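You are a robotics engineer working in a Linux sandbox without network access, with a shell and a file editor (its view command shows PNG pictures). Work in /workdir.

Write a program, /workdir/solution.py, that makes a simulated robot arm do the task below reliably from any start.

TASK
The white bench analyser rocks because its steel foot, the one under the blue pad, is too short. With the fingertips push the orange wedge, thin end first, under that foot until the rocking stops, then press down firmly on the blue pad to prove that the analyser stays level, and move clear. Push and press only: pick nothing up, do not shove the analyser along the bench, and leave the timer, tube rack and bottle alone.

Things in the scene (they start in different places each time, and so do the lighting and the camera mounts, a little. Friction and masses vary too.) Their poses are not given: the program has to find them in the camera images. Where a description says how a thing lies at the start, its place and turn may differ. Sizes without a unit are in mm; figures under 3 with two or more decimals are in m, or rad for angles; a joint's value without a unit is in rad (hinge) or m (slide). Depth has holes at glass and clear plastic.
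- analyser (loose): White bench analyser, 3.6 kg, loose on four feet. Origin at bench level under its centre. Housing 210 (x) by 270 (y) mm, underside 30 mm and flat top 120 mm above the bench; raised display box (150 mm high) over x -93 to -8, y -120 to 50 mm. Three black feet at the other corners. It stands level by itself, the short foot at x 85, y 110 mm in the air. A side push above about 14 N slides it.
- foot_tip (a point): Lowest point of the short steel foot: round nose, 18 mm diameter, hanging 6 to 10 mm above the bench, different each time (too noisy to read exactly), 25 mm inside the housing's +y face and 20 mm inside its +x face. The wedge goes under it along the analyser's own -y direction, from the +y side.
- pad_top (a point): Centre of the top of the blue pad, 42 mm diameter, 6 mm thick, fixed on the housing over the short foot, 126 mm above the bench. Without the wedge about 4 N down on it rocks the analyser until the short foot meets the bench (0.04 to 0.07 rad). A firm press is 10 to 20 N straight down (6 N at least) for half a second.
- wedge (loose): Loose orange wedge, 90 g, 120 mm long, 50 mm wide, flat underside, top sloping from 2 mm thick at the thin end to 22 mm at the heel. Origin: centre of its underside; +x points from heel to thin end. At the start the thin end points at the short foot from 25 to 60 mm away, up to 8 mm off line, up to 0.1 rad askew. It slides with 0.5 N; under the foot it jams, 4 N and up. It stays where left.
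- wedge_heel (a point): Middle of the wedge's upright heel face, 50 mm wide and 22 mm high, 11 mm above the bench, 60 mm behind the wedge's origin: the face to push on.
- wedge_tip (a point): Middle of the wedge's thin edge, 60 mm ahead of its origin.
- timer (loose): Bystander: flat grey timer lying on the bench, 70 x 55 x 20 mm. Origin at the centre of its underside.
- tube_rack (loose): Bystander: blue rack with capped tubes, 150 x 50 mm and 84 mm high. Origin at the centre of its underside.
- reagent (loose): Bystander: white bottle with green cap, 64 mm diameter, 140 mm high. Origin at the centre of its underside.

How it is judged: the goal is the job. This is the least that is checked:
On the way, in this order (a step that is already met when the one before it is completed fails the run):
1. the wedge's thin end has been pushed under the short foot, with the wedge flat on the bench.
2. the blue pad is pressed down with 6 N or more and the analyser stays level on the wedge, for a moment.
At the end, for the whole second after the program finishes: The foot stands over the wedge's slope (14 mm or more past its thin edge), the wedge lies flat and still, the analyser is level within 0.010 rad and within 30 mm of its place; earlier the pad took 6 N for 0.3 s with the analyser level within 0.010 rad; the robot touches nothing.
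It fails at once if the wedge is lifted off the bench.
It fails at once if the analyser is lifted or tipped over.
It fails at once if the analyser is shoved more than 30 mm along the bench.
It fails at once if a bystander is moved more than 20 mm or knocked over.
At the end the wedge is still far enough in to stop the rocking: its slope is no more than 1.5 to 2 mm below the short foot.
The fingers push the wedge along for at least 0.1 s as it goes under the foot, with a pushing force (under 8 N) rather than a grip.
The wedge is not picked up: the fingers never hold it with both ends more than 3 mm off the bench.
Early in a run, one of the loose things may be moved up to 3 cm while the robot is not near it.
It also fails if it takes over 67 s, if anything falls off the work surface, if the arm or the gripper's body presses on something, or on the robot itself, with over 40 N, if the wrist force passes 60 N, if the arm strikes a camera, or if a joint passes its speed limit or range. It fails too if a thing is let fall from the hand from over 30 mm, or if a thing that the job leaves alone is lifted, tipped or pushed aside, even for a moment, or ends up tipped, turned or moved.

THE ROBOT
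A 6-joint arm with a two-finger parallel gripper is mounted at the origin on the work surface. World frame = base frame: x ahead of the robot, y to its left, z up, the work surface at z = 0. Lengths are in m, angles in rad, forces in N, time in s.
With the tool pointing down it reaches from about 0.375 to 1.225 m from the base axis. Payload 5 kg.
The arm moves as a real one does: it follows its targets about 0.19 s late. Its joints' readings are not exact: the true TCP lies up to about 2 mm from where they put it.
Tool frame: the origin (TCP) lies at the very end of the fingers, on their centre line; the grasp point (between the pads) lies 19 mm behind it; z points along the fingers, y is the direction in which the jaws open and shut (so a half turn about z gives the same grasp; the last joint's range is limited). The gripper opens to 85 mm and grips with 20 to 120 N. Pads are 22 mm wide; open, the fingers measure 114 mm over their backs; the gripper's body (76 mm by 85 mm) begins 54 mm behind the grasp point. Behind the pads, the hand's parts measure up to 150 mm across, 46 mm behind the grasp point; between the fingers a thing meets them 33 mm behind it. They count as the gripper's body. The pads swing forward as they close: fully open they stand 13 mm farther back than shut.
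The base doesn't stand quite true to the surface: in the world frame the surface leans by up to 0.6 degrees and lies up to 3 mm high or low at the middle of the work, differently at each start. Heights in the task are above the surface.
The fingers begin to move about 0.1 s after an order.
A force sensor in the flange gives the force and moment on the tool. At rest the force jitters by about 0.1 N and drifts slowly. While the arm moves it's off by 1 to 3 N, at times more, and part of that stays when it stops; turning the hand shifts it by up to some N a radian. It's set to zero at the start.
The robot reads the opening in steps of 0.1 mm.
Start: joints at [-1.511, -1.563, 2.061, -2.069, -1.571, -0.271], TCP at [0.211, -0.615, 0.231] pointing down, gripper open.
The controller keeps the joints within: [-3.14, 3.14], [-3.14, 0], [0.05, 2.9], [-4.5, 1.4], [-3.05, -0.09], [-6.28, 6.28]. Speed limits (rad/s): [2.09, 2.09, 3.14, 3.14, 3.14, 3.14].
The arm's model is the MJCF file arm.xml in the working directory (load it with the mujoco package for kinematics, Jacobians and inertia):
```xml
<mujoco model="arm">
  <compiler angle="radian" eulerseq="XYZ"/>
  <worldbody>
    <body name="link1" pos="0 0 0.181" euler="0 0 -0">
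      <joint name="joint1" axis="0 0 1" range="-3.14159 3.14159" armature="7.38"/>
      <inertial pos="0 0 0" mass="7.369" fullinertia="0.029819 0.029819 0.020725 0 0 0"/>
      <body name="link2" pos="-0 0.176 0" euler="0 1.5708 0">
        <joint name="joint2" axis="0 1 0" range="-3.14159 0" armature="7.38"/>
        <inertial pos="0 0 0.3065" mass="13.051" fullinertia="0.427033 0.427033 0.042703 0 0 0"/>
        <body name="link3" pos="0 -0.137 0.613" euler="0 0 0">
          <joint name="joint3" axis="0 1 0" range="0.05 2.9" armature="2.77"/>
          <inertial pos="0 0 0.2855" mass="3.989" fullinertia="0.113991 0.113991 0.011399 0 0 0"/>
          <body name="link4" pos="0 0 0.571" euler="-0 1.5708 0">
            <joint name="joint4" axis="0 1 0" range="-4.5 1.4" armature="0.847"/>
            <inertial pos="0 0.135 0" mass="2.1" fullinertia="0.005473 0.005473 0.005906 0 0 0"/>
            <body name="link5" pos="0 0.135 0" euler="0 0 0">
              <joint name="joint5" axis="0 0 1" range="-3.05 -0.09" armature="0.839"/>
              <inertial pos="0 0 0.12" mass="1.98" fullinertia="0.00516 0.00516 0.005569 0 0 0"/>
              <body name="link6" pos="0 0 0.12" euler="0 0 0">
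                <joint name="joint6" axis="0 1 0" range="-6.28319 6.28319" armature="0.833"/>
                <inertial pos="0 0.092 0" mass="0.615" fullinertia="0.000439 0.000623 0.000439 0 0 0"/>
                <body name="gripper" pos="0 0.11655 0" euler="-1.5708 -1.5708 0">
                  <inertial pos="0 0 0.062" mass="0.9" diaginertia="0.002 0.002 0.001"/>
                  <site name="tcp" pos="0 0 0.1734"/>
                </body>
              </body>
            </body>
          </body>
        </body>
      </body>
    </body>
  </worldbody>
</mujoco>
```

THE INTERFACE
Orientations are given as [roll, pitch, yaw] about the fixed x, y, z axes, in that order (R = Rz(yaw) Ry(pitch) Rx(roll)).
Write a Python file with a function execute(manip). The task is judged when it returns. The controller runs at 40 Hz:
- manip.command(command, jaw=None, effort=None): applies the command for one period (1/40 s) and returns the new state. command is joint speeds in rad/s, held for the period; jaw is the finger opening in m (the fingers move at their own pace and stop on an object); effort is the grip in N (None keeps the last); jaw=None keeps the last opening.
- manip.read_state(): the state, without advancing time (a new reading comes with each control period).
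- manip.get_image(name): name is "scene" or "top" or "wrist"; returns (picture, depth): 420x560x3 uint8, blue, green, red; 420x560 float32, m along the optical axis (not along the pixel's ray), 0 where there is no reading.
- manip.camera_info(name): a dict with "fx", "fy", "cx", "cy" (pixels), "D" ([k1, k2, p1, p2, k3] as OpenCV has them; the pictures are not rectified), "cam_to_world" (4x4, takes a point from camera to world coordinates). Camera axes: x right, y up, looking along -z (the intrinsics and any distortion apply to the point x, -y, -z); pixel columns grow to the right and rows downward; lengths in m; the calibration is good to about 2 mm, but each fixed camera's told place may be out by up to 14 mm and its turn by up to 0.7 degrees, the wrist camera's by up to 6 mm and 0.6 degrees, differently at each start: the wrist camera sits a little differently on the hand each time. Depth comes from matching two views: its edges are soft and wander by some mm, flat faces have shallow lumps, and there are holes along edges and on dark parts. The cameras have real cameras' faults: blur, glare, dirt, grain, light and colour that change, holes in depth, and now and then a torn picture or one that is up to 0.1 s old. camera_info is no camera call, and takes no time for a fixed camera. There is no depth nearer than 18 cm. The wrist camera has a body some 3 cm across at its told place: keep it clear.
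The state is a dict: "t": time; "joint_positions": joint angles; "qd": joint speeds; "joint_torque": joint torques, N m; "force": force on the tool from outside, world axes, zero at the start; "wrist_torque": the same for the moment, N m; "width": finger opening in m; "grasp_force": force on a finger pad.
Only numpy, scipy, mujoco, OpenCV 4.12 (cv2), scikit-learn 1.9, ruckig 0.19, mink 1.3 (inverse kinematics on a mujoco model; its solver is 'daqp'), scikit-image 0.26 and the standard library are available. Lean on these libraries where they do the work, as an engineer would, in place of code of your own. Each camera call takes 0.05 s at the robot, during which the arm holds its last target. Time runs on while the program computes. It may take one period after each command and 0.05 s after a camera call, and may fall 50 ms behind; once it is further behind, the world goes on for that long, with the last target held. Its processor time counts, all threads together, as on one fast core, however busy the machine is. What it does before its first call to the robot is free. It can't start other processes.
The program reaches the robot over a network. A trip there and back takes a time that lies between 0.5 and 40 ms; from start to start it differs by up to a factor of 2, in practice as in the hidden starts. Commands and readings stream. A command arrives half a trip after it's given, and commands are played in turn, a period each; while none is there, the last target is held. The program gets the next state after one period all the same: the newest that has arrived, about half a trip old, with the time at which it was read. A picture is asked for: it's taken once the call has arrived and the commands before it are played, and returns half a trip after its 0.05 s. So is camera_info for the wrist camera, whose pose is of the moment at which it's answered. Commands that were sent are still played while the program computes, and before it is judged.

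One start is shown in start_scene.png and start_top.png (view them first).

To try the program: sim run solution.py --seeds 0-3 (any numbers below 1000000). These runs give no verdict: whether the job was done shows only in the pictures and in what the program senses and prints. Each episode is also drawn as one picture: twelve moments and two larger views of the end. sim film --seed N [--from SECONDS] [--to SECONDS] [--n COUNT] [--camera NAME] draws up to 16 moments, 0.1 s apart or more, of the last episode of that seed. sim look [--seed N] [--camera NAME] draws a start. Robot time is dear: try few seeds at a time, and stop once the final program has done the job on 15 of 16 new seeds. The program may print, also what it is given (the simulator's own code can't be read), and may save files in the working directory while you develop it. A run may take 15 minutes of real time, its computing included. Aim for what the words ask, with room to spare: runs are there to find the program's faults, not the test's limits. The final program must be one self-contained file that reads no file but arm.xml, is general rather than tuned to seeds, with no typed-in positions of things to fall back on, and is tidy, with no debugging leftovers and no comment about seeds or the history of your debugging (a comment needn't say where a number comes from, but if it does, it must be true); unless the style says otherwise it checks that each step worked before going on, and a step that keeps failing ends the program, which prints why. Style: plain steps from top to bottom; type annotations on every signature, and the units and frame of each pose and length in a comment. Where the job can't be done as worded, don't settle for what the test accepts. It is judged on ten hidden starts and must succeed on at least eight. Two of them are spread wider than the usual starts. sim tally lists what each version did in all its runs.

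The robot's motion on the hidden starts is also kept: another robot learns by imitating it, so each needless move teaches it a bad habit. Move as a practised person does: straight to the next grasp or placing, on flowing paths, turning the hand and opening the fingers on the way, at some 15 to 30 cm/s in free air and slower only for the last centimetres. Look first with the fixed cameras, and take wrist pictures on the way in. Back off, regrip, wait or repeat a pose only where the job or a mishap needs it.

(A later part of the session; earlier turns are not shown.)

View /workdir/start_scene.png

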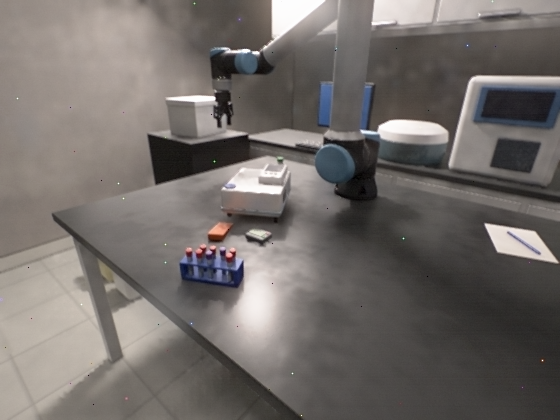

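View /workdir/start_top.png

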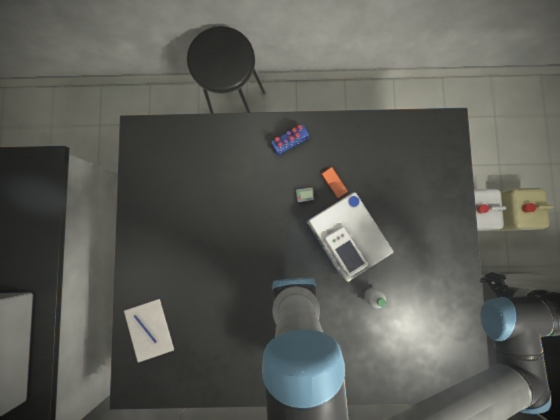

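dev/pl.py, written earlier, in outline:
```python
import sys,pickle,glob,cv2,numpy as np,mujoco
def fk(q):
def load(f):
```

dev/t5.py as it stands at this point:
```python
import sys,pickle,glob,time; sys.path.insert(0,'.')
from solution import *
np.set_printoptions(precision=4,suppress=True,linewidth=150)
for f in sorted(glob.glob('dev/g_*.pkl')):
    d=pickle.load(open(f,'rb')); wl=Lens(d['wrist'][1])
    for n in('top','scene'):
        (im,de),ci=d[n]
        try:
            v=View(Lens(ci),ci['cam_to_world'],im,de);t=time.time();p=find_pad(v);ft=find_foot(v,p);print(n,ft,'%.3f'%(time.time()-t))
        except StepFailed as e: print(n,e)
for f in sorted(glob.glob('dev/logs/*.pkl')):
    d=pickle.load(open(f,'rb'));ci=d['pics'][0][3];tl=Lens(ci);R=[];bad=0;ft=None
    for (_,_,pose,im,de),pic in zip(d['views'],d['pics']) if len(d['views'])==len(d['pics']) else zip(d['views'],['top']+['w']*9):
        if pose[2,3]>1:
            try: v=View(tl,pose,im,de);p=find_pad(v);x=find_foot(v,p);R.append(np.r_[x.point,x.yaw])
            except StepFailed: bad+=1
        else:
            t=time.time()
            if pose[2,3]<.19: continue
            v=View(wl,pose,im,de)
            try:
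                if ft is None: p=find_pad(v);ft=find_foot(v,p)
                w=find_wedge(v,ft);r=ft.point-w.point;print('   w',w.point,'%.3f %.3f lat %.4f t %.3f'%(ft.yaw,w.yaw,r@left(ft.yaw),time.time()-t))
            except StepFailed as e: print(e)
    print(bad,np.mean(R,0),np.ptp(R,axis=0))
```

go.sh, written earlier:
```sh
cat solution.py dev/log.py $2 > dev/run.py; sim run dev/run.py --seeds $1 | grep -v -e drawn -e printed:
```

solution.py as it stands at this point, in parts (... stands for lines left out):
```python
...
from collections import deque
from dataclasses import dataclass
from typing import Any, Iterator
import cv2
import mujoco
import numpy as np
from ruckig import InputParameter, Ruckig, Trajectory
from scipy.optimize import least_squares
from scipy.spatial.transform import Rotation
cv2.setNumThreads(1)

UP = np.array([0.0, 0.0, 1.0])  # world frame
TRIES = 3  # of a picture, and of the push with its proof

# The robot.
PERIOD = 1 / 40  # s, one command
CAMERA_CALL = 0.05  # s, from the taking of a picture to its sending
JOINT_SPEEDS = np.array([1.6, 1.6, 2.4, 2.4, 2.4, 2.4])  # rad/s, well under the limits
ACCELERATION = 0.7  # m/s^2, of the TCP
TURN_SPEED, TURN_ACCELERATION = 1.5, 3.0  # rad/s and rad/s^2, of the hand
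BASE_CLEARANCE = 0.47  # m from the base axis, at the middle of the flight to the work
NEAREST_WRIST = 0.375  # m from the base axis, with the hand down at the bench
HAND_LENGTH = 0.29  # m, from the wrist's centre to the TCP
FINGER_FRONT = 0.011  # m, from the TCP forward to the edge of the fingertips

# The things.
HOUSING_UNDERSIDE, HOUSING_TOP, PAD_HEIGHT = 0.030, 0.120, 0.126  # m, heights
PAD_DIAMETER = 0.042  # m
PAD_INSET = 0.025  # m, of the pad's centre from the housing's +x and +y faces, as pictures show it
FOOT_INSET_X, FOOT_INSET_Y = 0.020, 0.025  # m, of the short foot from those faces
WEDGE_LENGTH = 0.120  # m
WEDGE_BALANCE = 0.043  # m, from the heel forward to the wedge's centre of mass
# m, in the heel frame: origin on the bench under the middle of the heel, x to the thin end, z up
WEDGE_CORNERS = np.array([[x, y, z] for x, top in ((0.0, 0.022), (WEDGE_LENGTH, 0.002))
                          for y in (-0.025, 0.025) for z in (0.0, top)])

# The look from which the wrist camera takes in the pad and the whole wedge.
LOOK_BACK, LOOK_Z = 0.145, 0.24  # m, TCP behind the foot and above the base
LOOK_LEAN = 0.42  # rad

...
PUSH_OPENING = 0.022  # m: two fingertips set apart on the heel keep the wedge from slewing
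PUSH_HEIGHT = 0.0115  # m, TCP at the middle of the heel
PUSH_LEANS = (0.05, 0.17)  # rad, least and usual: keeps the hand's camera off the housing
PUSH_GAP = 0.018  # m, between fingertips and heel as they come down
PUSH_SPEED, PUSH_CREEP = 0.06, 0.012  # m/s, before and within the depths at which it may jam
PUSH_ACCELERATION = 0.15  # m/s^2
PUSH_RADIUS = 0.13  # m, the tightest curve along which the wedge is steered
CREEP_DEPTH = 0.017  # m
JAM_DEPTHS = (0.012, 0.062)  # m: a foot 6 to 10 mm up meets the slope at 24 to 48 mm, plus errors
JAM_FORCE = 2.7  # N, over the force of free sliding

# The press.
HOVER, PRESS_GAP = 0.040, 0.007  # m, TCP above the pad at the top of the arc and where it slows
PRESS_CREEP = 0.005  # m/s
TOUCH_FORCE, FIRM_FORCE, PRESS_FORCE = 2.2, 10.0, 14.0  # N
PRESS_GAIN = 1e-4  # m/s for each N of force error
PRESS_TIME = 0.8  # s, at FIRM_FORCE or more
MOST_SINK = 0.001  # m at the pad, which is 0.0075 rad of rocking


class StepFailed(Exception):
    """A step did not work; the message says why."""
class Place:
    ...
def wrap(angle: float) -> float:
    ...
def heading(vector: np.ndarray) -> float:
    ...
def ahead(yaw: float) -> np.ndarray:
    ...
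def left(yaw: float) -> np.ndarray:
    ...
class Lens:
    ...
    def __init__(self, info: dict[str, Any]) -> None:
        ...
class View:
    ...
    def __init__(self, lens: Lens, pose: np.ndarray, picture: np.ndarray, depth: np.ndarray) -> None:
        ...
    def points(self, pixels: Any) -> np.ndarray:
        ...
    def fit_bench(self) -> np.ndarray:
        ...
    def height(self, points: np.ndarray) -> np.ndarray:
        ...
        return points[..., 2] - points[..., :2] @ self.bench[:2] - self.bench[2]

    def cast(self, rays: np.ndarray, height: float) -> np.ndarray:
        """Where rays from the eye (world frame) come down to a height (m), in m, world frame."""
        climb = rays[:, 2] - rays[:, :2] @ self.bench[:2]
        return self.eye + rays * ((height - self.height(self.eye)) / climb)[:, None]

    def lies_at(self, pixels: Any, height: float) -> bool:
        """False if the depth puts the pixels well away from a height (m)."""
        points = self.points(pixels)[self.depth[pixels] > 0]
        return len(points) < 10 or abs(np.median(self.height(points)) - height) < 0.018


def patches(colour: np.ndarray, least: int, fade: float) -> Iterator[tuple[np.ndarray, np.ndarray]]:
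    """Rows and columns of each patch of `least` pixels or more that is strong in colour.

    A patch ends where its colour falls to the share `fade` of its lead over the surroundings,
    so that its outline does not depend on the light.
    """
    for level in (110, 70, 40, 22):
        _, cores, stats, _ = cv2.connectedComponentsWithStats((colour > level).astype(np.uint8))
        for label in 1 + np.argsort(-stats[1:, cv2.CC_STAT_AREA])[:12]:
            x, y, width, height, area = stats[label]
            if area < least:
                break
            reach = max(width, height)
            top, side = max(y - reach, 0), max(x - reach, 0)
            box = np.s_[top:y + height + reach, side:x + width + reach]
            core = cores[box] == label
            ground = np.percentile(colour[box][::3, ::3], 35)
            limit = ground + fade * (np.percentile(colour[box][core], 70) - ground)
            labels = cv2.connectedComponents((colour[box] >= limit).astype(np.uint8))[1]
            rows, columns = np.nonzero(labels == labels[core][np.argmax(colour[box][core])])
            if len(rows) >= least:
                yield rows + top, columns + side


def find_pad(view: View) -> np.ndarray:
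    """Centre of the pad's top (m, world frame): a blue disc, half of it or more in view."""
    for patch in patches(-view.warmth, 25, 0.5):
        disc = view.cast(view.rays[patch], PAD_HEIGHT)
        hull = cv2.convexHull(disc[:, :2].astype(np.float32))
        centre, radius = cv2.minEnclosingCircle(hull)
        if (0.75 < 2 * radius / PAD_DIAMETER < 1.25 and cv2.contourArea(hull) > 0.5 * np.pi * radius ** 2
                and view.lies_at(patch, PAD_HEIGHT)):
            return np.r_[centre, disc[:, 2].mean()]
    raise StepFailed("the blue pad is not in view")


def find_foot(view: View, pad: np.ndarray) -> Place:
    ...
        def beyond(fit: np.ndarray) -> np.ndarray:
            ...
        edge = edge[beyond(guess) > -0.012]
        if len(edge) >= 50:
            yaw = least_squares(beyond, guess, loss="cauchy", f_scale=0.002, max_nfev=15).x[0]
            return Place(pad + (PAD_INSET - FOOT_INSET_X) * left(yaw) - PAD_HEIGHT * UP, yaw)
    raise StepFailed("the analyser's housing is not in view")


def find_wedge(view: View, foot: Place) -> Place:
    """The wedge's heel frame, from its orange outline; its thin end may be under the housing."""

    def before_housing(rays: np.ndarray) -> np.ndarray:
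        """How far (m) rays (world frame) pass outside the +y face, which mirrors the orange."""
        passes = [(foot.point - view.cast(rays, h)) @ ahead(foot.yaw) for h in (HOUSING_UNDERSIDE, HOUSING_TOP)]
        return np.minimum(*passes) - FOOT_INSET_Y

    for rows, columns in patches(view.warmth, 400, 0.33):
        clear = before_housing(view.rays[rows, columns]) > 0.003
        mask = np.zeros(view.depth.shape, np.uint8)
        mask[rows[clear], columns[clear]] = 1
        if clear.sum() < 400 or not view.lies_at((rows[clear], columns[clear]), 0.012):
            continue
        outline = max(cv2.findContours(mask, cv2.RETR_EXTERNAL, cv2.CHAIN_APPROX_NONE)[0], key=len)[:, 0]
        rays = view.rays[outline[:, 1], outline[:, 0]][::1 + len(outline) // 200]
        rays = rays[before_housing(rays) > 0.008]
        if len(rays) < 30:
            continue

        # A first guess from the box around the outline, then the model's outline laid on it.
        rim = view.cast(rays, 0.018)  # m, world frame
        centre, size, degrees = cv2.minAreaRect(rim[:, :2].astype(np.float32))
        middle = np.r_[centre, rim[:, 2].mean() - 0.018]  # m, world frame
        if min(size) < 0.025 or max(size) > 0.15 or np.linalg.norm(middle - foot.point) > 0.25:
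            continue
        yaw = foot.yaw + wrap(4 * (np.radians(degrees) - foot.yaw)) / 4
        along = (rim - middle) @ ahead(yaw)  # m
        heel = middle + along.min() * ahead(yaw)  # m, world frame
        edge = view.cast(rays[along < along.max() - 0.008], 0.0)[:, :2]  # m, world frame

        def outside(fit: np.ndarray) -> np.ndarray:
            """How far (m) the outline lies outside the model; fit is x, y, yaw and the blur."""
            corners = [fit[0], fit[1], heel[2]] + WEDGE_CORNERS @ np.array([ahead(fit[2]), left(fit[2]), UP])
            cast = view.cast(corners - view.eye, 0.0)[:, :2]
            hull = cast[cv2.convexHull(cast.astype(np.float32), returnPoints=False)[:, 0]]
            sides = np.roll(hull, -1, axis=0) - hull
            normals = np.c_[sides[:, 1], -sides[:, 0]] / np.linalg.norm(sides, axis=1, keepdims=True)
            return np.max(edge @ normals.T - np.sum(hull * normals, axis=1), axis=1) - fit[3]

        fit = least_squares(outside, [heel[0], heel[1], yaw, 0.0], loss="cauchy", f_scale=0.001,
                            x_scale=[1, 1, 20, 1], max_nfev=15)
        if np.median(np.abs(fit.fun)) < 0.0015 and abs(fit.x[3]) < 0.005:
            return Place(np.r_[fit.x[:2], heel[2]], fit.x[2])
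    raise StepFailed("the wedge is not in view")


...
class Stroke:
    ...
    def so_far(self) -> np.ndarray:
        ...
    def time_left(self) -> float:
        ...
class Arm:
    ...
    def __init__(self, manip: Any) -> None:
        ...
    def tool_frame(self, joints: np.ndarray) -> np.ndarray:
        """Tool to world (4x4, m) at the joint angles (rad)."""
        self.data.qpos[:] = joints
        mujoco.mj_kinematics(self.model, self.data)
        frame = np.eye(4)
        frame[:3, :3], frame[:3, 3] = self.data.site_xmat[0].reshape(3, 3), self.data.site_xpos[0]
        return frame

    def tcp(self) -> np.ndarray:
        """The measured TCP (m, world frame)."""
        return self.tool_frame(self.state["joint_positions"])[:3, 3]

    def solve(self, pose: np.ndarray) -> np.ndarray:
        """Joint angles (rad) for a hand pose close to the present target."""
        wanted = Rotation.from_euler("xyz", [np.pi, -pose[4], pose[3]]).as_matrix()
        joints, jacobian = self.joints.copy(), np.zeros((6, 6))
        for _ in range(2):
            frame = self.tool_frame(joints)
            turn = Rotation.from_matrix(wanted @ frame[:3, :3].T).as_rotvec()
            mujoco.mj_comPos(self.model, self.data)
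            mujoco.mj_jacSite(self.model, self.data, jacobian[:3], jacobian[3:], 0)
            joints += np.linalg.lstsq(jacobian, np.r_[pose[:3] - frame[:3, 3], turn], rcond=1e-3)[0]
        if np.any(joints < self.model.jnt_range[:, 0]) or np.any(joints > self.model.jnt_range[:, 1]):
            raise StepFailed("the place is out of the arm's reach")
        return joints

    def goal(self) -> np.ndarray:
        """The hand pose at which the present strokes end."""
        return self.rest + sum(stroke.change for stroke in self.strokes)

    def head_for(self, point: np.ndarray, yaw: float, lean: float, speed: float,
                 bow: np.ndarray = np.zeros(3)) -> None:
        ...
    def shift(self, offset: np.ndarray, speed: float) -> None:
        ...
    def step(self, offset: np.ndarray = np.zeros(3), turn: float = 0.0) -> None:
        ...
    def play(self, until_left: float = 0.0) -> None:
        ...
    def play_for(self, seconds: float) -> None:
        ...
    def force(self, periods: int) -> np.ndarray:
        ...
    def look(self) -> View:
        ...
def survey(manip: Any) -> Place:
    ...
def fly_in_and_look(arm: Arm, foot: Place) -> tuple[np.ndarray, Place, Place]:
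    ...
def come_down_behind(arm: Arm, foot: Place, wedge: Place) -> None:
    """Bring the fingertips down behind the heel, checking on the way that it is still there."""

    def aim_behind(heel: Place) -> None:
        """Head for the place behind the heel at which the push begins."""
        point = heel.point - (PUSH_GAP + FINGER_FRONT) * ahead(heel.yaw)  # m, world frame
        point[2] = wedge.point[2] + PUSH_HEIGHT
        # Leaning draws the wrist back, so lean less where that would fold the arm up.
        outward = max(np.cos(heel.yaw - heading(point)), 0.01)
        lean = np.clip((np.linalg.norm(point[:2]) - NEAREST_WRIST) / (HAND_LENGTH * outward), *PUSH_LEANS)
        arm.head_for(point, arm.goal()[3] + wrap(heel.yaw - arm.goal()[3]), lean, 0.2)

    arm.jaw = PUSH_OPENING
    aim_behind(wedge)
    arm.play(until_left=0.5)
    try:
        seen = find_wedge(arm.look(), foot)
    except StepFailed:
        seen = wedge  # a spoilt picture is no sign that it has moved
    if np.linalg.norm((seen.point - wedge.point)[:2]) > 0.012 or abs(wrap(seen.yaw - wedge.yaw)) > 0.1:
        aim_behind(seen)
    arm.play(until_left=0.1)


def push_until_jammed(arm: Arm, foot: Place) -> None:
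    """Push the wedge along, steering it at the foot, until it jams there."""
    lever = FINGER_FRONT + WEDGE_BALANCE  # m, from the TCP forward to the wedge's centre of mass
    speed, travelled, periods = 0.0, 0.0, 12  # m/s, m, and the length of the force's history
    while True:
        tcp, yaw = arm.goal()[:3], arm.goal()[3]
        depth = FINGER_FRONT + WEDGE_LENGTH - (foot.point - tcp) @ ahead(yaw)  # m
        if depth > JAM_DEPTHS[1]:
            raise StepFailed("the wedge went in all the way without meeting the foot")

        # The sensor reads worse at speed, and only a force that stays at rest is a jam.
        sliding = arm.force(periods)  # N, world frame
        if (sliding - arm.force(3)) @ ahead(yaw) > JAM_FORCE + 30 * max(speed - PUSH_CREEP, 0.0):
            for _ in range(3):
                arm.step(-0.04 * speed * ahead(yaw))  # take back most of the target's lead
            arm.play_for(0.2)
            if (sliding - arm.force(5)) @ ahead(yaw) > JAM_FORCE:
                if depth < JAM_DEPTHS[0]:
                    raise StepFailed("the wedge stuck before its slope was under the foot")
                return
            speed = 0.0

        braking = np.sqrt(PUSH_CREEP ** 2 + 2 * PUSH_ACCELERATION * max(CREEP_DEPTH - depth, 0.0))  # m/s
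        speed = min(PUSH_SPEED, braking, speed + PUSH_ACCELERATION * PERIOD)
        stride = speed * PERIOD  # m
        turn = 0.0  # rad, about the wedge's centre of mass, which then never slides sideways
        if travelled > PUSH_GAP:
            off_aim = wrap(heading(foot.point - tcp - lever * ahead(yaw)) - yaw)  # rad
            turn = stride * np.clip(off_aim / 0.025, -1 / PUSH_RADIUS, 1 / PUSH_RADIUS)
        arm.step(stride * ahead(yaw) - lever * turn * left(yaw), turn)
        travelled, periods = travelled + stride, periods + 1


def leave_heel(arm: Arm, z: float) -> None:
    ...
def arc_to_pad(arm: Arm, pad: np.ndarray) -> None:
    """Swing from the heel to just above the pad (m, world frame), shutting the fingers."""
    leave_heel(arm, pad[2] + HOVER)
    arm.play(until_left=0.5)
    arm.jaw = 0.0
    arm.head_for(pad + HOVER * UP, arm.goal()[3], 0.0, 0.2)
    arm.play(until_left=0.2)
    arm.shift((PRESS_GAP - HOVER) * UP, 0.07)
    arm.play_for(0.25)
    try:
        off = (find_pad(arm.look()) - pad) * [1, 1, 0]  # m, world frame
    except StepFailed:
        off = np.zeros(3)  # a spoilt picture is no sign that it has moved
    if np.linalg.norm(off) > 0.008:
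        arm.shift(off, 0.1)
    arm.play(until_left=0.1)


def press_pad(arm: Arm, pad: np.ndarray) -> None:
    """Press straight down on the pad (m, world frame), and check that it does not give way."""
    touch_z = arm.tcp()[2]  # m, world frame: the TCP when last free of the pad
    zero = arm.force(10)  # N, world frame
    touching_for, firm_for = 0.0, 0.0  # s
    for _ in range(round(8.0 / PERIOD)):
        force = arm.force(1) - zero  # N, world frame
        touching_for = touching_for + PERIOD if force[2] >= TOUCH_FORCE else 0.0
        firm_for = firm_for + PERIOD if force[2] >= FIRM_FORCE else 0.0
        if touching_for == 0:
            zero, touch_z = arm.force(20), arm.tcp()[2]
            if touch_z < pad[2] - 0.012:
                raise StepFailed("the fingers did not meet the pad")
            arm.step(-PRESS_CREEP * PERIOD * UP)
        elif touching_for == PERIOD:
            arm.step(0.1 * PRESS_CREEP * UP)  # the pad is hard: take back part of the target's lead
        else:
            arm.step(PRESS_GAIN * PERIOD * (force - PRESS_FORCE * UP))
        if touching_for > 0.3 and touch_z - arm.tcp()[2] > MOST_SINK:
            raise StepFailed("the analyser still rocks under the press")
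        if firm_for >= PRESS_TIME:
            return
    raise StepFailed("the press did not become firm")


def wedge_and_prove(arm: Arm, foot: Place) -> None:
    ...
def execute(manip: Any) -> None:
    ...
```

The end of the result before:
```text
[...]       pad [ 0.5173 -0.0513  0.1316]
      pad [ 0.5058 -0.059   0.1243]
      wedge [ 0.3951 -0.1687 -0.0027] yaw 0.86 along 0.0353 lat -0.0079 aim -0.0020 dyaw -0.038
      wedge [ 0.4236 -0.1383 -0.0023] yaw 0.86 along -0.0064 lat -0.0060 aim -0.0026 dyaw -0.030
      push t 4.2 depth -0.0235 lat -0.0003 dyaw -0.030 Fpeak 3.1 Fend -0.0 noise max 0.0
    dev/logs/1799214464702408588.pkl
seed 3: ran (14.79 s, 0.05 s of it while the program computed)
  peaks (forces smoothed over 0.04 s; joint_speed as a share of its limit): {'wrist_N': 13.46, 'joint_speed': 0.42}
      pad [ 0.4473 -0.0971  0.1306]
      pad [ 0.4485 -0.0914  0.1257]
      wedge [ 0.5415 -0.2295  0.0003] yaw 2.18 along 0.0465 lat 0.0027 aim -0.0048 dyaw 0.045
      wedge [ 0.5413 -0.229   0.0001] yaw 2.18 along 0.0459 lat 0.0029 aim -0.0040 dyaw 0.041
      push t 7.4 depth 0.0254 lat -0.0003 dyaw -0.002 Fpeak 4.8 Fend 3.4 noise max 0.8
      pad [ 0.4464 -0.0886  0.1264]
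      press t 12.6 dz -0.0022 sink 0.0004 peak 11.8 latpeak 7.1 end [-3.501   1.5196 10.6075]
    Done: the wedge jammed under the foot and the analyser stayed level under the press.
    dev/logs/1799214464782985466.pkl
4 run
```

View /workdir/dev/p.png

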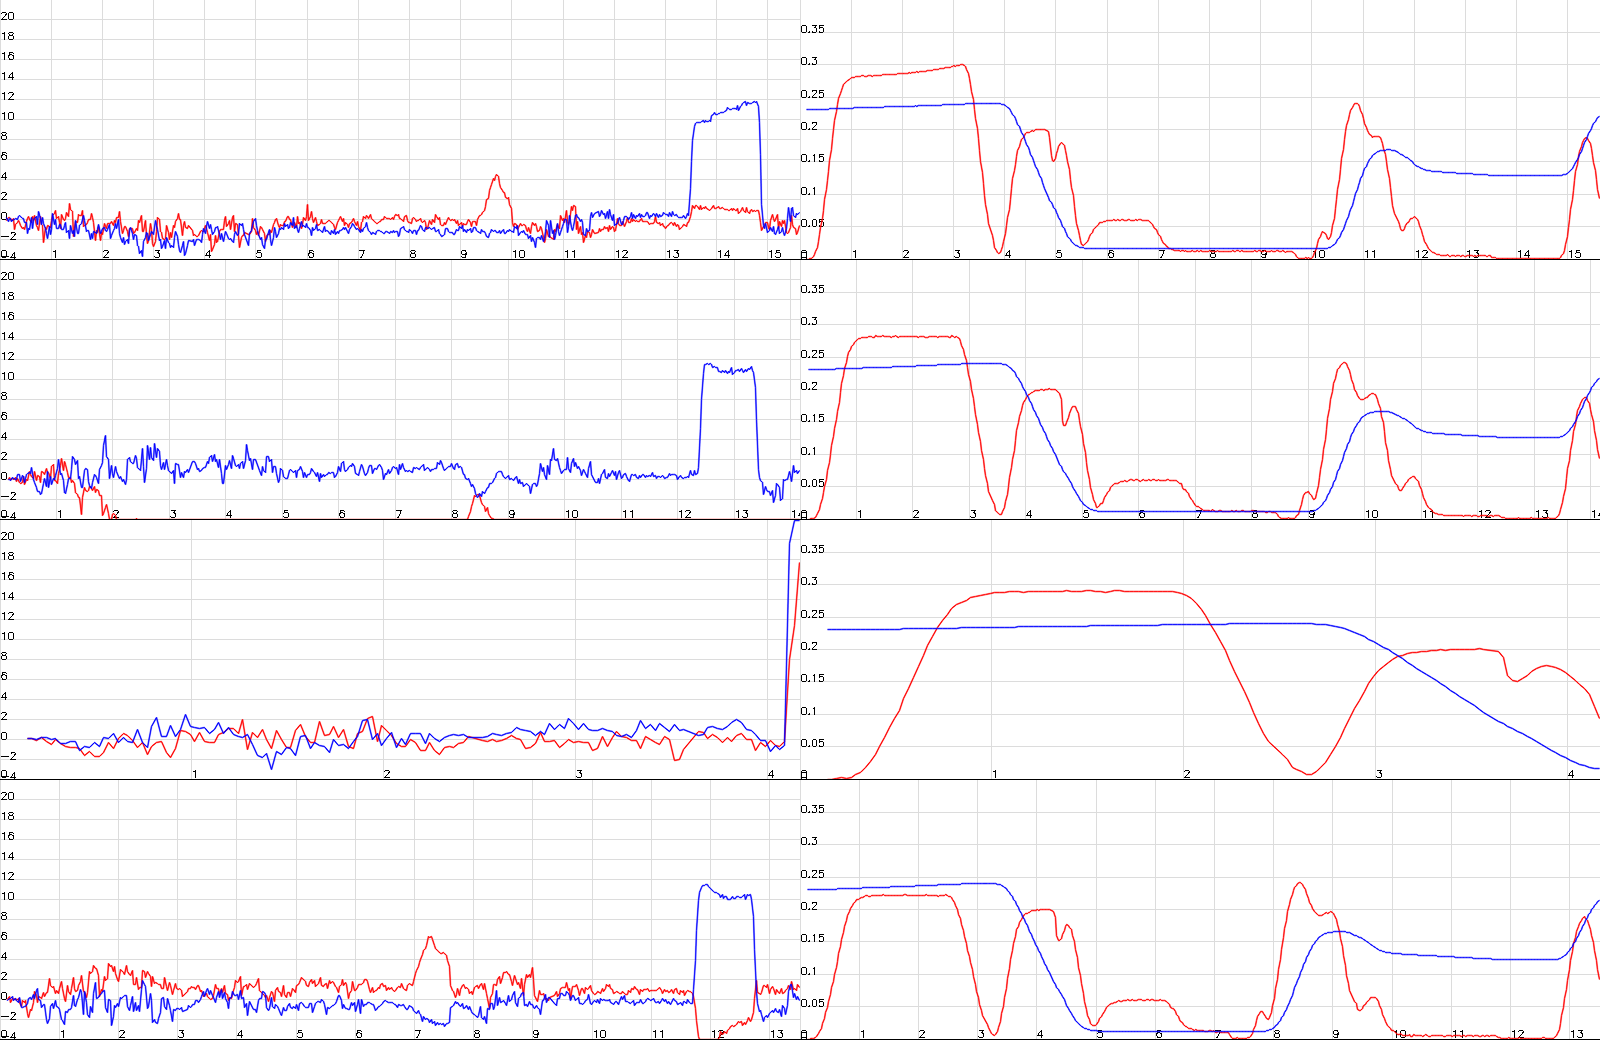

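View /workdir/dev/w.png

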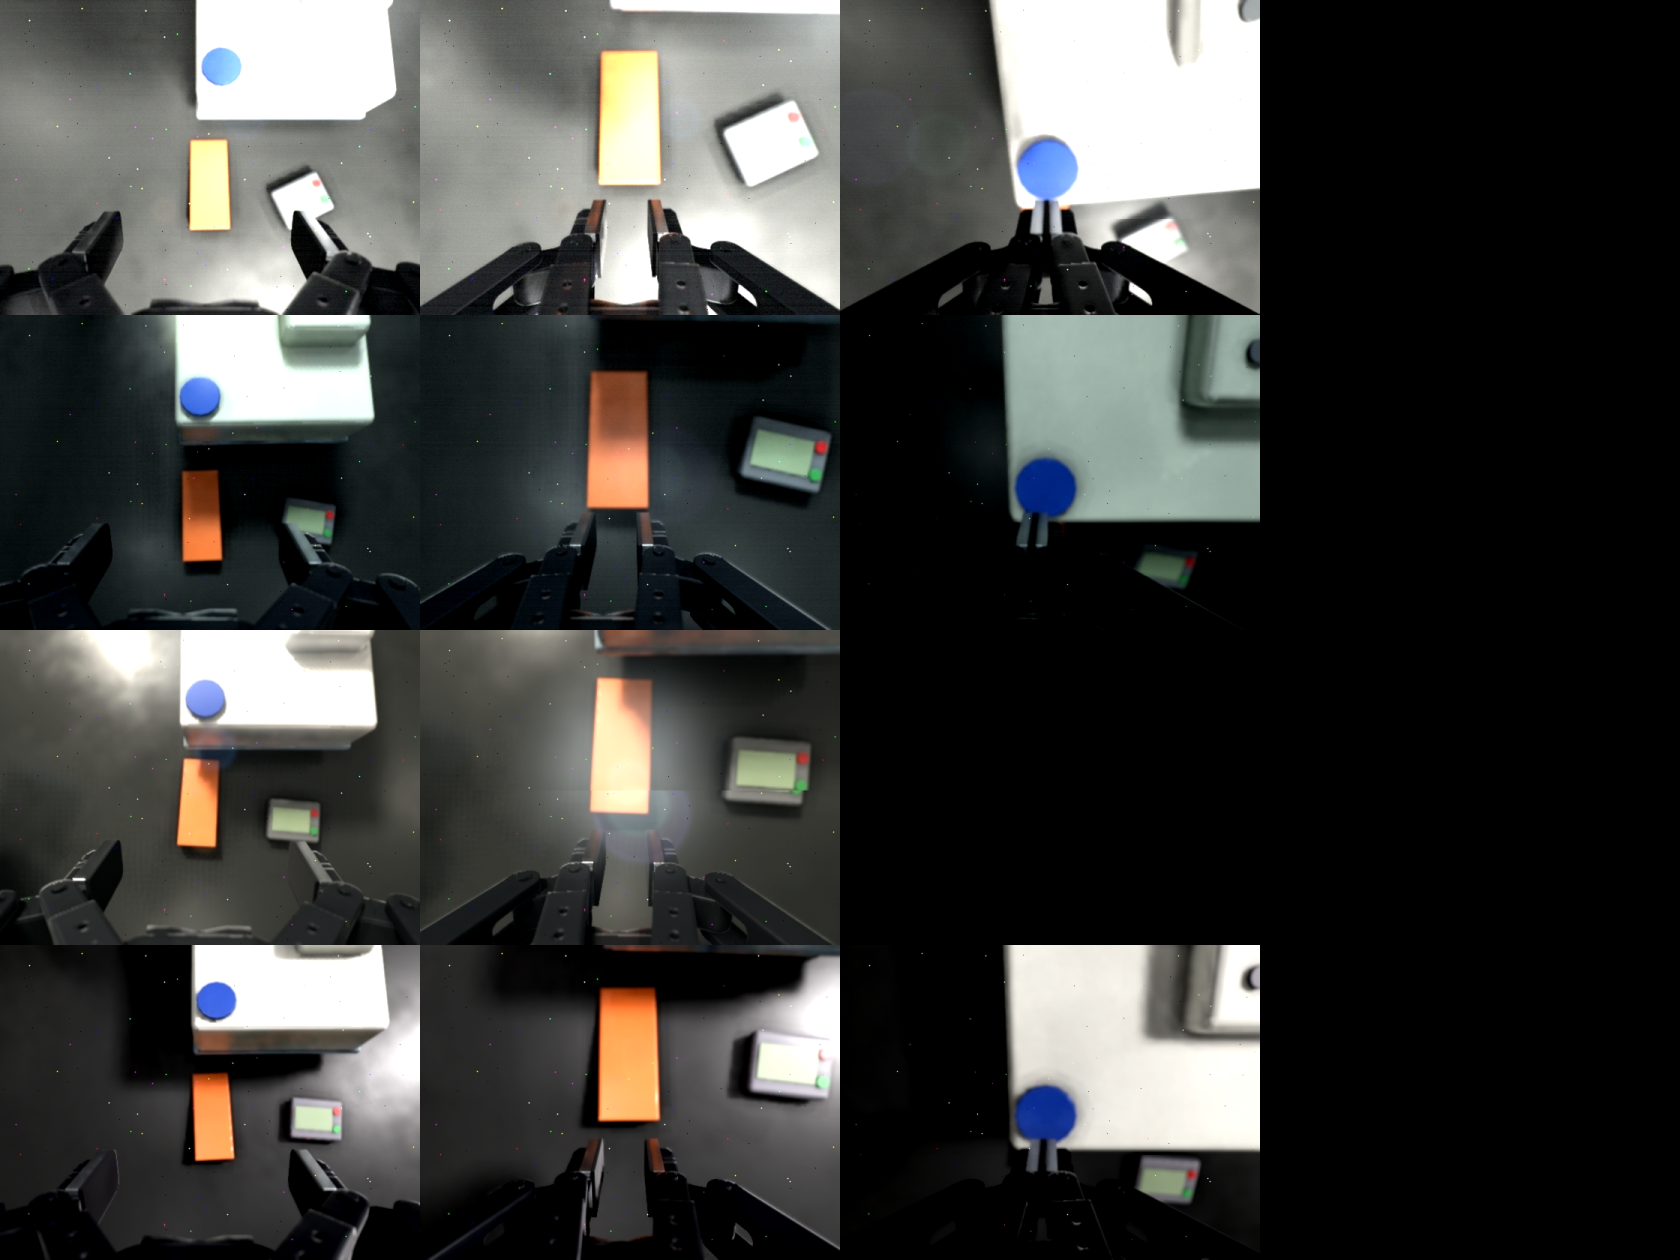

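```bash
cd /workdir; cat > dev/t6.py <<'E'
import sys;sys.path.insert(0,'dev');sys.path.insert(0,'.')
from pl import *
from solution import *
np.set_printoptions(precision=2,suppress=True,linewidth=150)
wl=Lens(pickle.load(open(sorted(glob.glob('dev/g_*.pkl'))[0],'rb'))['wrist'][1])
fs=sorted(glob.glob('dev/logs/*.pkl'))
d=pickle.load(open(fs[-2],'rb'));rows=[]
for _,_,pose,im,de in d['views'][1:3]:
    v=View(wl,pose,im,de);h=v.height(v.points(np.s_[:,:]));H=cv2.applyColorMap(np.clip((h+.005)/.035*255,0,255).astype(np.uint8),2);H[de==0]=0
    rows.append(np.hstack([im,cv2.applyColorMap(np.clip((v.warmth+20)*1.4,0,255).astype(np.uint8),2),H]))
cv2.imwrite('dev/t.png',np.vstack(rows))
A=[];B=[]
for f in fs[1:3]+[fs[-4],fs[-3],fs[-1]]:
    d,t,F,P,fw,T=load(f);L=d['log'];Q=d['pics'][0][2]['joint_positions']+np.cumsum([c for c,s in L],0)/40;q=np.array([s['joint_positions'] for c,s in L])
    I=np.where(F[:,2]>8)[0];k=I[-18:-10];f0=F[I[0]-12:I[0]-4].mean(0);fk(q[k[0]]);mujoco.mj_comPos(m,dd);J=np.zeros((6,6));mujoco.mj_jacSite(m,dd,J[:3],J[3:],0)
    Fm=F[k].mean(0)-f0; r=P[k[0]]*[1,1,0];r/=np.linalg.norm(r);B_=np.array([r,np.cross(UP,r),UP])
    print(P[k[0]],'F',B_@Fm,'dev mm',B_@(P[k]-T[k]).mean(0)*1e3,'tau',J[:3].T@Fm,'dq',(q[k]-Q[k]).mean(0)*1e3)
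    print([ (B_@(F[i]-f0)).round(1).tolist() for i in I[:40:6]])
E
python3 dev/t6.py
```

View /workdir/dev/t.png

```text
[ 0.57 -0.01  0.13] F [-16.07   1.63  26.85] dev mm [ 0.3  -0.18  0.83] tau [  0.93 -13.65  -4.16   1.35  -0.98  -0.  ] dq [ 0.06 -0.96 -0.71  0.61 -0.39  0.  ]
[[-5.1, 0.3, 9.7], [-13.4, 1.7, 23.2], [-15.7, 1.8, 26.1], [-16.1, 1.8, 26.8], [-15.9, 1.7, 26.9], [-16.1, 1.4, 26.7], [-15.7, 1.7, 26.2]]
[ 0.51 -0.06  0.13] F [-21.11   2.84  32.77] dev mm [ 0.23 -0.15  0.78] tau [  1.45 -14.52  -4.23   2.09  -1.32   0.  ] dq [ 0.14 -0.99 -0.74  0.9  -0.46  0.01]
[[-4.6, 0.0, 7.6], [-17.0, 2.4, 27.1], [-20.3, 2.9, 31.6], [-20.8, 3.1, 32.4], [-21.0, 3.0, 32.6], [-21.2, 2.6, 32.4], [-20.6, 2.7, 32.2]]
[0.51 0.04 0.13] F [-3.17  1.87 11.21] dev mm [ 0.48 -0.15  0.56] tau [ 0.95 -5.15 -3.84 -0.3   0.19  0.  ] dq [ 0.03 -0.32 -0.74  0.01  0.04 -0.04]
[[-4.3, 2.2, 9.1], [-4.5, 2.1, 9.6], [-4.6, 1.9, 9.7], [-4.2, 2.2, 10.2], [-3.7, 2.0, 10.6], [-3.5, 1.9, 10.9], [-3.2, 1.8, 11.1]]
[ 0.57 -0.01  0.13] F [-4.26  0.29 10.44] dev mm [ 0.35 -0.13  0.48] tau [ 0.17 -5.39 -2.96 -0.05 -0.3  -0.  ] dq [ 0.06 -0.3  -0.62  0.17 -0.16  0.03]
[[-5.2, 0.3, 10.1], [-6.2, 0.6, 11.0], [-5.6, 0.5, 10.3], [-4.6, 0.6, 10.3], [-4.4, 0.2, 10.4], [-3.9, -0.1, 10.6], [-3.0, 0.2, 10.2]]
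[ 0.45 -0.09  0.12] F [-3.99  0.81 10.5 ] dev mm [ 0.41 -0.17  0.46] tau [ 0.37 -4.21 -3.24 -0.1  -0.22 -0.  ] dq [ 0.05 -0.19 -0.71  0.1  -0.09  0.07]
[[-5.1, 1.2, 10.2], [-6.8, 1.7, 11.8], [-5.4, 1.4, 11.1], [-4.5, 1.0, 10.6], [-3.9, 0.9, 10.5], [-3.7, 1.0, 10.7], [-3.2, 0.7, 10.3]]
```

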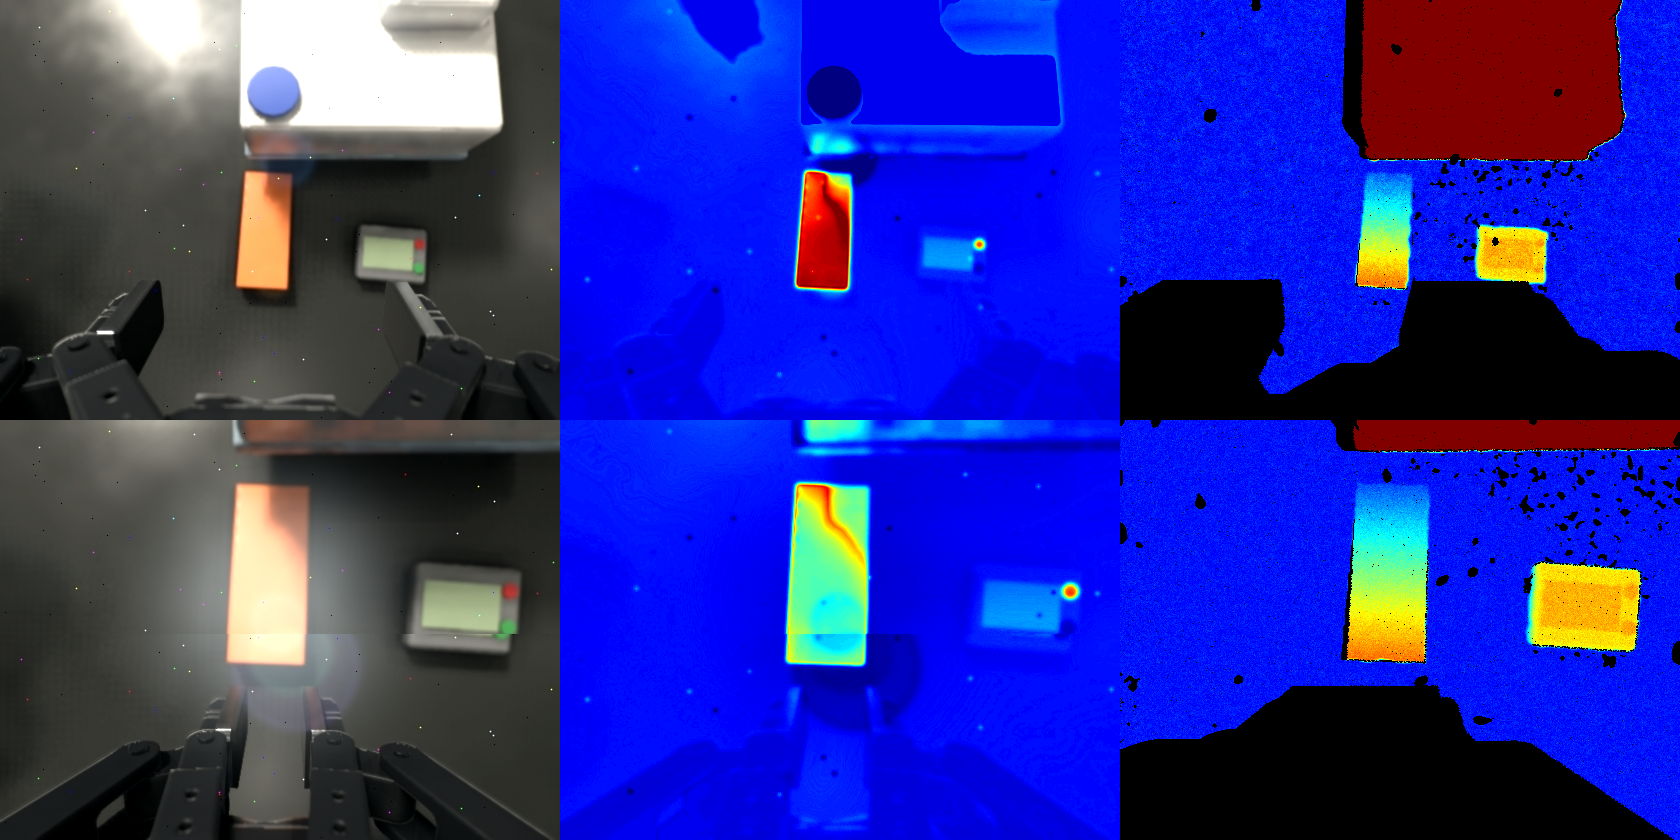

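```bash
cd /workdir; python3 - <<'E'
s=open('solution.py').read()
def R(a,b):
    global s
    assert s.count(a)==1,a
    s=s.replace(a,b)
a=s.index("            reach = max(width, height)");b=s.index("def find_pad")
s=s[:a]+'''            reach = max(width, height)
            box = np.s_[max(y - reach, 0):y + height + reach, max(x - reach, 0):x + width + reach]
            core = colour[box][cores[box] == label]
            ground = np.percentile(colour[box][::3, ::3], 35)
            strong = (colour >= ground + fade * (np.percentile(core, 70) - ground)).astype(np.uint8)
            row, column = np.argwhere((cores[box] == label) & (colour[box] == core.max()))[0]
            area = cv2.floodFill(strong, None, (int(column + box[1].start), int(row + box[0].start)), 2)[0]
            if least <= area <= colour.size // 4:
                yield np.nonzero(strong == 2)


'''+s[b:]
R('''        if np.median(np.abs(fit.fun)) < 0.0015 and abs(fit.x[3]) < 0.005:
            return Place(np.r_[fit.x[:2], heel[2]], fit.x[2])
''','''        wedge = Place(np.r_[fit.x[:2], heel[2]], fit.x[2])
        if (np.median(np.abs(fit.fun)) < 0.0015 and abs(fit.x[3]) < 0.005
                and slopes_like(view, np.nonzero(mask), wedge)):
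            return wedge
''')
R('''def find_wedge(''','''def slopes_like(view: View, pixels: Any, wedge: Place) -> bool:
    """False if the depth at the pixels is not that of the wedge's slope, so its heel is elsewhere."""
    points = view.points(pixels)[view.depth[pixels] > 0]  # m, world frame
    slope = np.interp((points - wedge.point) @ ahead(wedge.yaw), (0.0, WEDGE_LENGTH), WEDGE_HEIGHTS)  # m
    return len(points) < 50 or abs(np.median(view.height(points) - slope)) < 0.0025


def find_wedge(''')
R('''        if clear.sum() < 400 or not view.lies_at((rows[clear], columns[clear]), 0.012):
''','''        if clear.sum() < 400:
''')
a=s.index("\n    def lies_at");b=s.index("\n\ndef patches");s=s[:a]+s[b:]
R('''        if (0.75 < 2 * radius / PAD_DIAMETER < 1.25 and cv2.contourArea(hull) > 0.5 * np.pi * radius ** 2
                and view.lies_at(patch, PAD_HEIGHT)):
''','''        heights = view.height(view.points(patch)[view.depth[patch] > 0])  # m, none when close up
        if (0.75 < 2 * radius / PAD_DIAMETER < 1.25 and cv2.contourArea(hull) > 0.5 * np.pi * radius ** 2
                and (len(heights) < 10 or abs(np.median(heights) - PAD_HEIGHT) < 0.018)):
''')
R("WEDGE_LENGTH = 0.120  # m\n","WEDGE_LENGTH = 0.120  # m\nWEDGE_HEIGHTS = (0.022, 0.002)  # m, at the heel and at the thin end\n")
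R("in ((0.0, 0.022), (WEDGE_LENGTH, 0.002))","in zip((0.0, WEDGE_LENGTH), WEDGE_HEIGHTS)")
R('''    if np.linalg.norm((seen.point - wedge.point)[:2]) > 0.012 or abs(wrap(seen.yaw - wedge.yaw)) > 0.1:
        aim_behind(seen)
''','''    # Follow it sideways or back. If it has gone forward, the push just has further to go.
    point = seen.point - max((seen.point - wedge.point) @ ahead(seen.yaw), 0.0) * ahead(seen.yaw)
    if np.linalg.norm((point - wedge.point)[:2]) > 0.008 or abs(wrap(seen.yaw - wedge.yaw)) > 0.1:
        aim_behind(Place(point, seen.yaw))
''')
R("until_left=0.5)\n    try","until_left=0.55)\n    try")
R("JAM_FORCE = 2.7  # N, over the force of free sliding","JAM_FORCE, JAM_FORCE_AT_REST = 3.0, 2.0  # N, over the force of free sliding")
R("arm.step(-0.04 * speed * ahead(yaw))  # take back most of the target's lead","arm.step(-LAG / 6 * speed * ahead(yaw))  # in all, half the target's lead")
R("arm.force(5)) @ ahead(yaw) > JAM_FORCE:","arm.force(5)) @ ahead(yaw) > JAM_FORCE_AT_REST:")
R("CAMERA_CALL =","LAG = 0.19  # s, of the arm behind its target\nSERVO_STIFFNESS = 2000.0  # N m/rad for each kg m^2 of a joint's armature, as measured in presses\nCAMERA_CALL =")
R("PRESS_GAIN = 1e-4  # m/s for each N of force error","PRESS_RATE = 2.5  # 1/s, at which an error in the force is taken out")
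R("arm.step(0.1 * PRESS_CREEP * UP)  # the pad is hard: take back part of the target's lead",
  "arm.step(LAG * PRESS_CREEP * UP - give @ (PRESS_FORCE * UP))  # swap the lead for the press")
R("arm.step(PRESS_GAIN * PERIOD * (force - PRESS_FORCE * UP))","arm.step(PRESS_RATE * PERIOD * give @ (force - PRESS_FORCE * UP))")
R("    zero = arm.force(10)  # N, world frame\n","    zero, give = arm.force(10), arm.compliance()  # N and m/N, world frame\n")
R('''    def goal(self)''','''    def compliance(self) -> np.ndarray:
        """How the TCP gives way to a force on it (3x3, m/N, world frame)."""
        jacobian = self.jacobian(self.joints)[:3]
        return jacobian / (SERVO_STIFFNESS * self.model.dof_armature) @ jacobian.T

    def goal(self)''')
R('''    def tcp(self)''','''    def jacobian(self, joints: np.ndarray) -> np.ndarray:
        """The TCP's shift (m) and turn (rad) in the world frame per rad of each joint (6x6)."""
        self.tool_frame(joints)
        mujoco.mj_comPos(self.model, self.data)
        jacobian = np.zeros((6, 6))
        mujoco.mj_jacSite(self.model, self.data, jacobian[:3], jacobian[3:], 0)
        return jacobian

    def tcp(self)''')
R('''        joints, jacobian = self.joints.copy(), np.zeros((6, 6))''','''        joints = self.joints.copy()''')
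R('''            mujoco.mj_comPos(self.model, self.data)
            mujoco.mj_jacSite(self.model, self.data, jacobian[:3], jacobian[3:], 0)
            joints += np.linalg.lstsq(jacobian, np.r_[pose[:3] - frame[:3, 3], turn], rcond=1e-3)[0]''',
'''            error = np.r_[pose[:3] - frame[:3, 3], turn]  # m and rad, world frame
            joints += np.linalg.lstsq(self.jacobian(joints), error, rcond=1e-3)[0]''')
open('solution.py','w').write(s)
E
cat > dev/t5.py <<'E'
import sys,pickle,glob,time; sys.path.insert(0,'.')
import solution as S
from solution import *
np.set_printoptions(precision=4,suppress=True,linewidth=150)
wl=Lens(pickle.load(open(sorted(glob.glob('dev/g_*.pkl'))[0],'rb'))['wrist'][1])
_s=S.slopes_like
def sl(view,pixels,wedge):
    p=view.points(pixels)[view.depth[pixels]>0]
    global E; E=np.median(view.height(p)-np.interp((p-wedge.point)@ahead(wedge.yaw),(0,.12),WEDGE_HEIGHTS)) if len(p) else 9
    return _s(view,pixels,wedge)
S.slopes_like=sl
for f in sorted(glob.glob('dev/logs/*.pkl')):
    d=pickle.load(open(f,'rb'));ci=d['pics'][0][3];tl=Lens(ci);R=[];bad=0;ft=None;o=f[-9:-4];w0=None
    for (_,_,pose,im,de) in d['views']:
        if pose[2,3]>1:
            try: v=View(tl,pose,im,de);p=find_pad(v);x=find_foot(v,p);R.append(np.r_[x.point,x.yaw])
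            except StepFailed: bad+=1
        elif pose[2,3]>.19:
            t=time.time();v=View(wl,pose,im,de)
            try:
                if ft is None or pose[2,3]>.37: p=find_pad(v);ft=find_foot(v,p);w0=None
                if np.linalg.norm((pose[:3,3]-ft.point)[:2])<.1 and pose[2,3]<.33 and (pose[:3,3]-ft.point)@ahead(ft.yaw)>0: o+=' | pad %s'%((find_pad(v)-p)[:2]*1e3).round(1); continue
                w=find_wedge(v,ft); w0=w0 or w; o+=' | w %s %.3f e %.1f t %.3f'%(((w.point-w0.point)[:2]*1e3).round(1),w.yaw-w0.yaw,E*1e3,time.time()-t)
            except StepFailed as e: o+=' | '+str(e)
    print(bad,np.ptp(R,axis=0).max().round(3),o)
E
python3 dev/t5.py; sh dev/go.sh 2,10,12,16 ;python3 dev/pl.py 4
```

```text
0 0.0 06069 | w [0. 0.] 0.000 e -0.1 t 0.015
0 0.0 13789 | w [0. 0.] 0.000 e -0.1 t 0.014 | w [-0.2 -0.3] -0.004 e -0.0 t 0.009 | w [-75.   47.2] 0.006 e 0.1 t 0.007
0 0.0 98970 | w [0. 0.] 0.000 e -0.1 t 0.014 | w [-0.8 -0.3] -0.003 e 0.0 t 0.009 | w [47.8 52.7] 0.020 e 0.1 t 0.007
0 0.024 66163
0 0.017 13353
0 0.021 94372
0 0.02 89366
0 0.02 13247
0 0.024 46955
0 0.013 07643
0 0.024 81354
0 0.022 86864
0 0.017 87362
0 0.016 68332
0 0.02 95108
0 0.0 90417 | w [0. 0.] 0.000 e -0.2 t 0.015 | w [-0.8 -0.7] -0.006 e -0.1 t 0.009 | pad [-1.3 -3.6]
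0 0.0 65095 | w [0. 0.] 0.000 e 0.0 t 0.013 | w [-0.7 -2.3] -0.009 e 0.0 t 0.009 | pad [-1.9  0.7]
0 0.0 08588 | w [0. 0.] 0.000 e -0.0 t 0.014 | w [-1.7 -1.2] -0.002 e 0.2 t 0.009
0 0.0 85466 | w [0. 0.] 0.000 e -0.1 t 0.014 | w [-0.2  0.6] -0.004 e -0.0 t 0.009 | pad [-2.1  2.9]
seed 2: ran (14.4 s, 0.06 s of it while the program computed)
  peaks (forces smoothed over 0.04 s; joint_speed as a share of its limit): {'wrist_N': 13.1, 'joint_speed': 0.33}
      pad [ 0.5173 -0.0513  0.1316]
      pad [ 0.5058 -0.059   0.1243]
      wedge [ 0.3951 -0.1687 -0.0027] yaw 0.86 along 0.0353 lat -0.0079 aim -0.0020 dyaw -0.038
      wedge [ 0.3946 -0.1692 -0.0024] yaw 0.86 along 0.0360 lat -0.0079 aim -0.0016 dyaw -0.041
      push t 7.8 depth 0.0406 lat 0.0001 dyaw -0.060 Fpeak 5.5 Fend 4.9 noise max 0.7
      pad [ 0.5062 -0.0573  0.1254]
      press t 12.2 dz 0.0015 sink 0.0005 peak 13.1 latpeak 6.9 end [ 2.1811 -1.2422 11.6492]
    Done: the wedge jammed under the foot and the analyser stayed level under the press.
    dev/logs/1799214550570154985.pkl
seed 10: ran (14.85 s, 0.06 s of it while the program computed)
  peaks (forces smoothed over 0.04 s; joint_speed as a share of its limit): {'wrist_N': 12.55, 'joint_speed': 0.38}
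      pad [ 0.5937 -0.0289  0.1273]
      pad [ 0.5992 -0.0244  0.1228]
      wedge [ 0.5476  0.1416 -0.0024] yaw -1.26 along 0.0538 lat 0.0032 aim 0.0054 dyaw -0.013
      wedge [ 0.5469  0.1421 -0.004 ] yaw -1.26 along 0.0546 lat 0.0037 aim 0.0064 dyaw -0.015
      push t 9.0 depth 0.0375 lat 0.0002 dyaw 0.039 Fpeak 5.2 Fend 4.4 noise max 1.0
      pad [ 0.5989 -0.0262  0.1251]
      press t 12.7 dz 0.0051 sink 0.0006 peak 12.4 latpeak 4.5 end [ 2.315   0.1909 12.2792]
    Done: the wedge jammed under the foot and the analyser stayed level under the press.
    dev/logs/1799214550573613808.pkl
seed 12: ran (15.12 s, 0.06 s of it while the program computed)
  peaks (forces smoothed over 0.04 s; joint_speed as a share of its limit): {'wrist_N': 13.08, 'joint_speed': 0.32}
      pad [ 0.5011 -0.0149  0.1215]
      pad [ 0.5002 -0.0243  0.1324]
      wedge [ 0.3903 -0.1576  0.0062] yaw 0.86 along 0.0528 lat 0.0080 aim -0.0055 dyaw 0.078
      wedge [ 0.3906 -0.1585  0.004 ] yaw 0.86 along 0.0533 lat 0.0089 aim -0.0037 dyaw 0.073
      push t 7.4 depth 0.0308 lat -0.0001 dyaw 0.026 Fpeak 6.2 Fend 4.8 noise max 0.8
      pad [ 0.5045 -0.0201  0.1322]
      press t 12.9 dz -0.0041 sink 0.0006 peak 12.9 latpeak 6.3 end [ 1.9454 -1.2318 11.7118]
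    Done: the wedge jammed under the foot and the analyser stayed level under the press.
    dev/logs/1799214550602867709.pkl
seed 16: ran (16.57 s, 0.06 s of it while the program computed)
  peaks (forces smoothed over 0.04 s; joint_speed as a share of its limit): {'wrist_N': 12.4, 'joint_speed': 0.42}
      pad [0.5897 0.0276 0.1306]
      pad [0.5936 0.0414 0.1312]
      wedge [0.4398 0.1323 0.0053] yaw -0.51 along 0.0586 lat 0.0011 aim 0.0176 dyaw -0.092
      wedge [0.4376 0.1337 0.0054] yaw -0.51 along 0.0611 lat 0.0009 aim 0.0185 dyaw -0.097
      push t 9.4 depth 0.0434 lat 0.0002 dyaw 0.072 Fpeak 6.3 Fend 5.6 noise max 1.0
      pad [0.5972 0.0389 0.1336]
      press t 14.4 dz -0.0016 sink 0.0005 peak 12.3 latpeak 4.7 end [ 2.3033  0.4027 12.1399]
    Done: the wedge jammed under the foot and the analyser stayed level under the press.
    dev/logs/1799214550569487105.pkl
4 run
```

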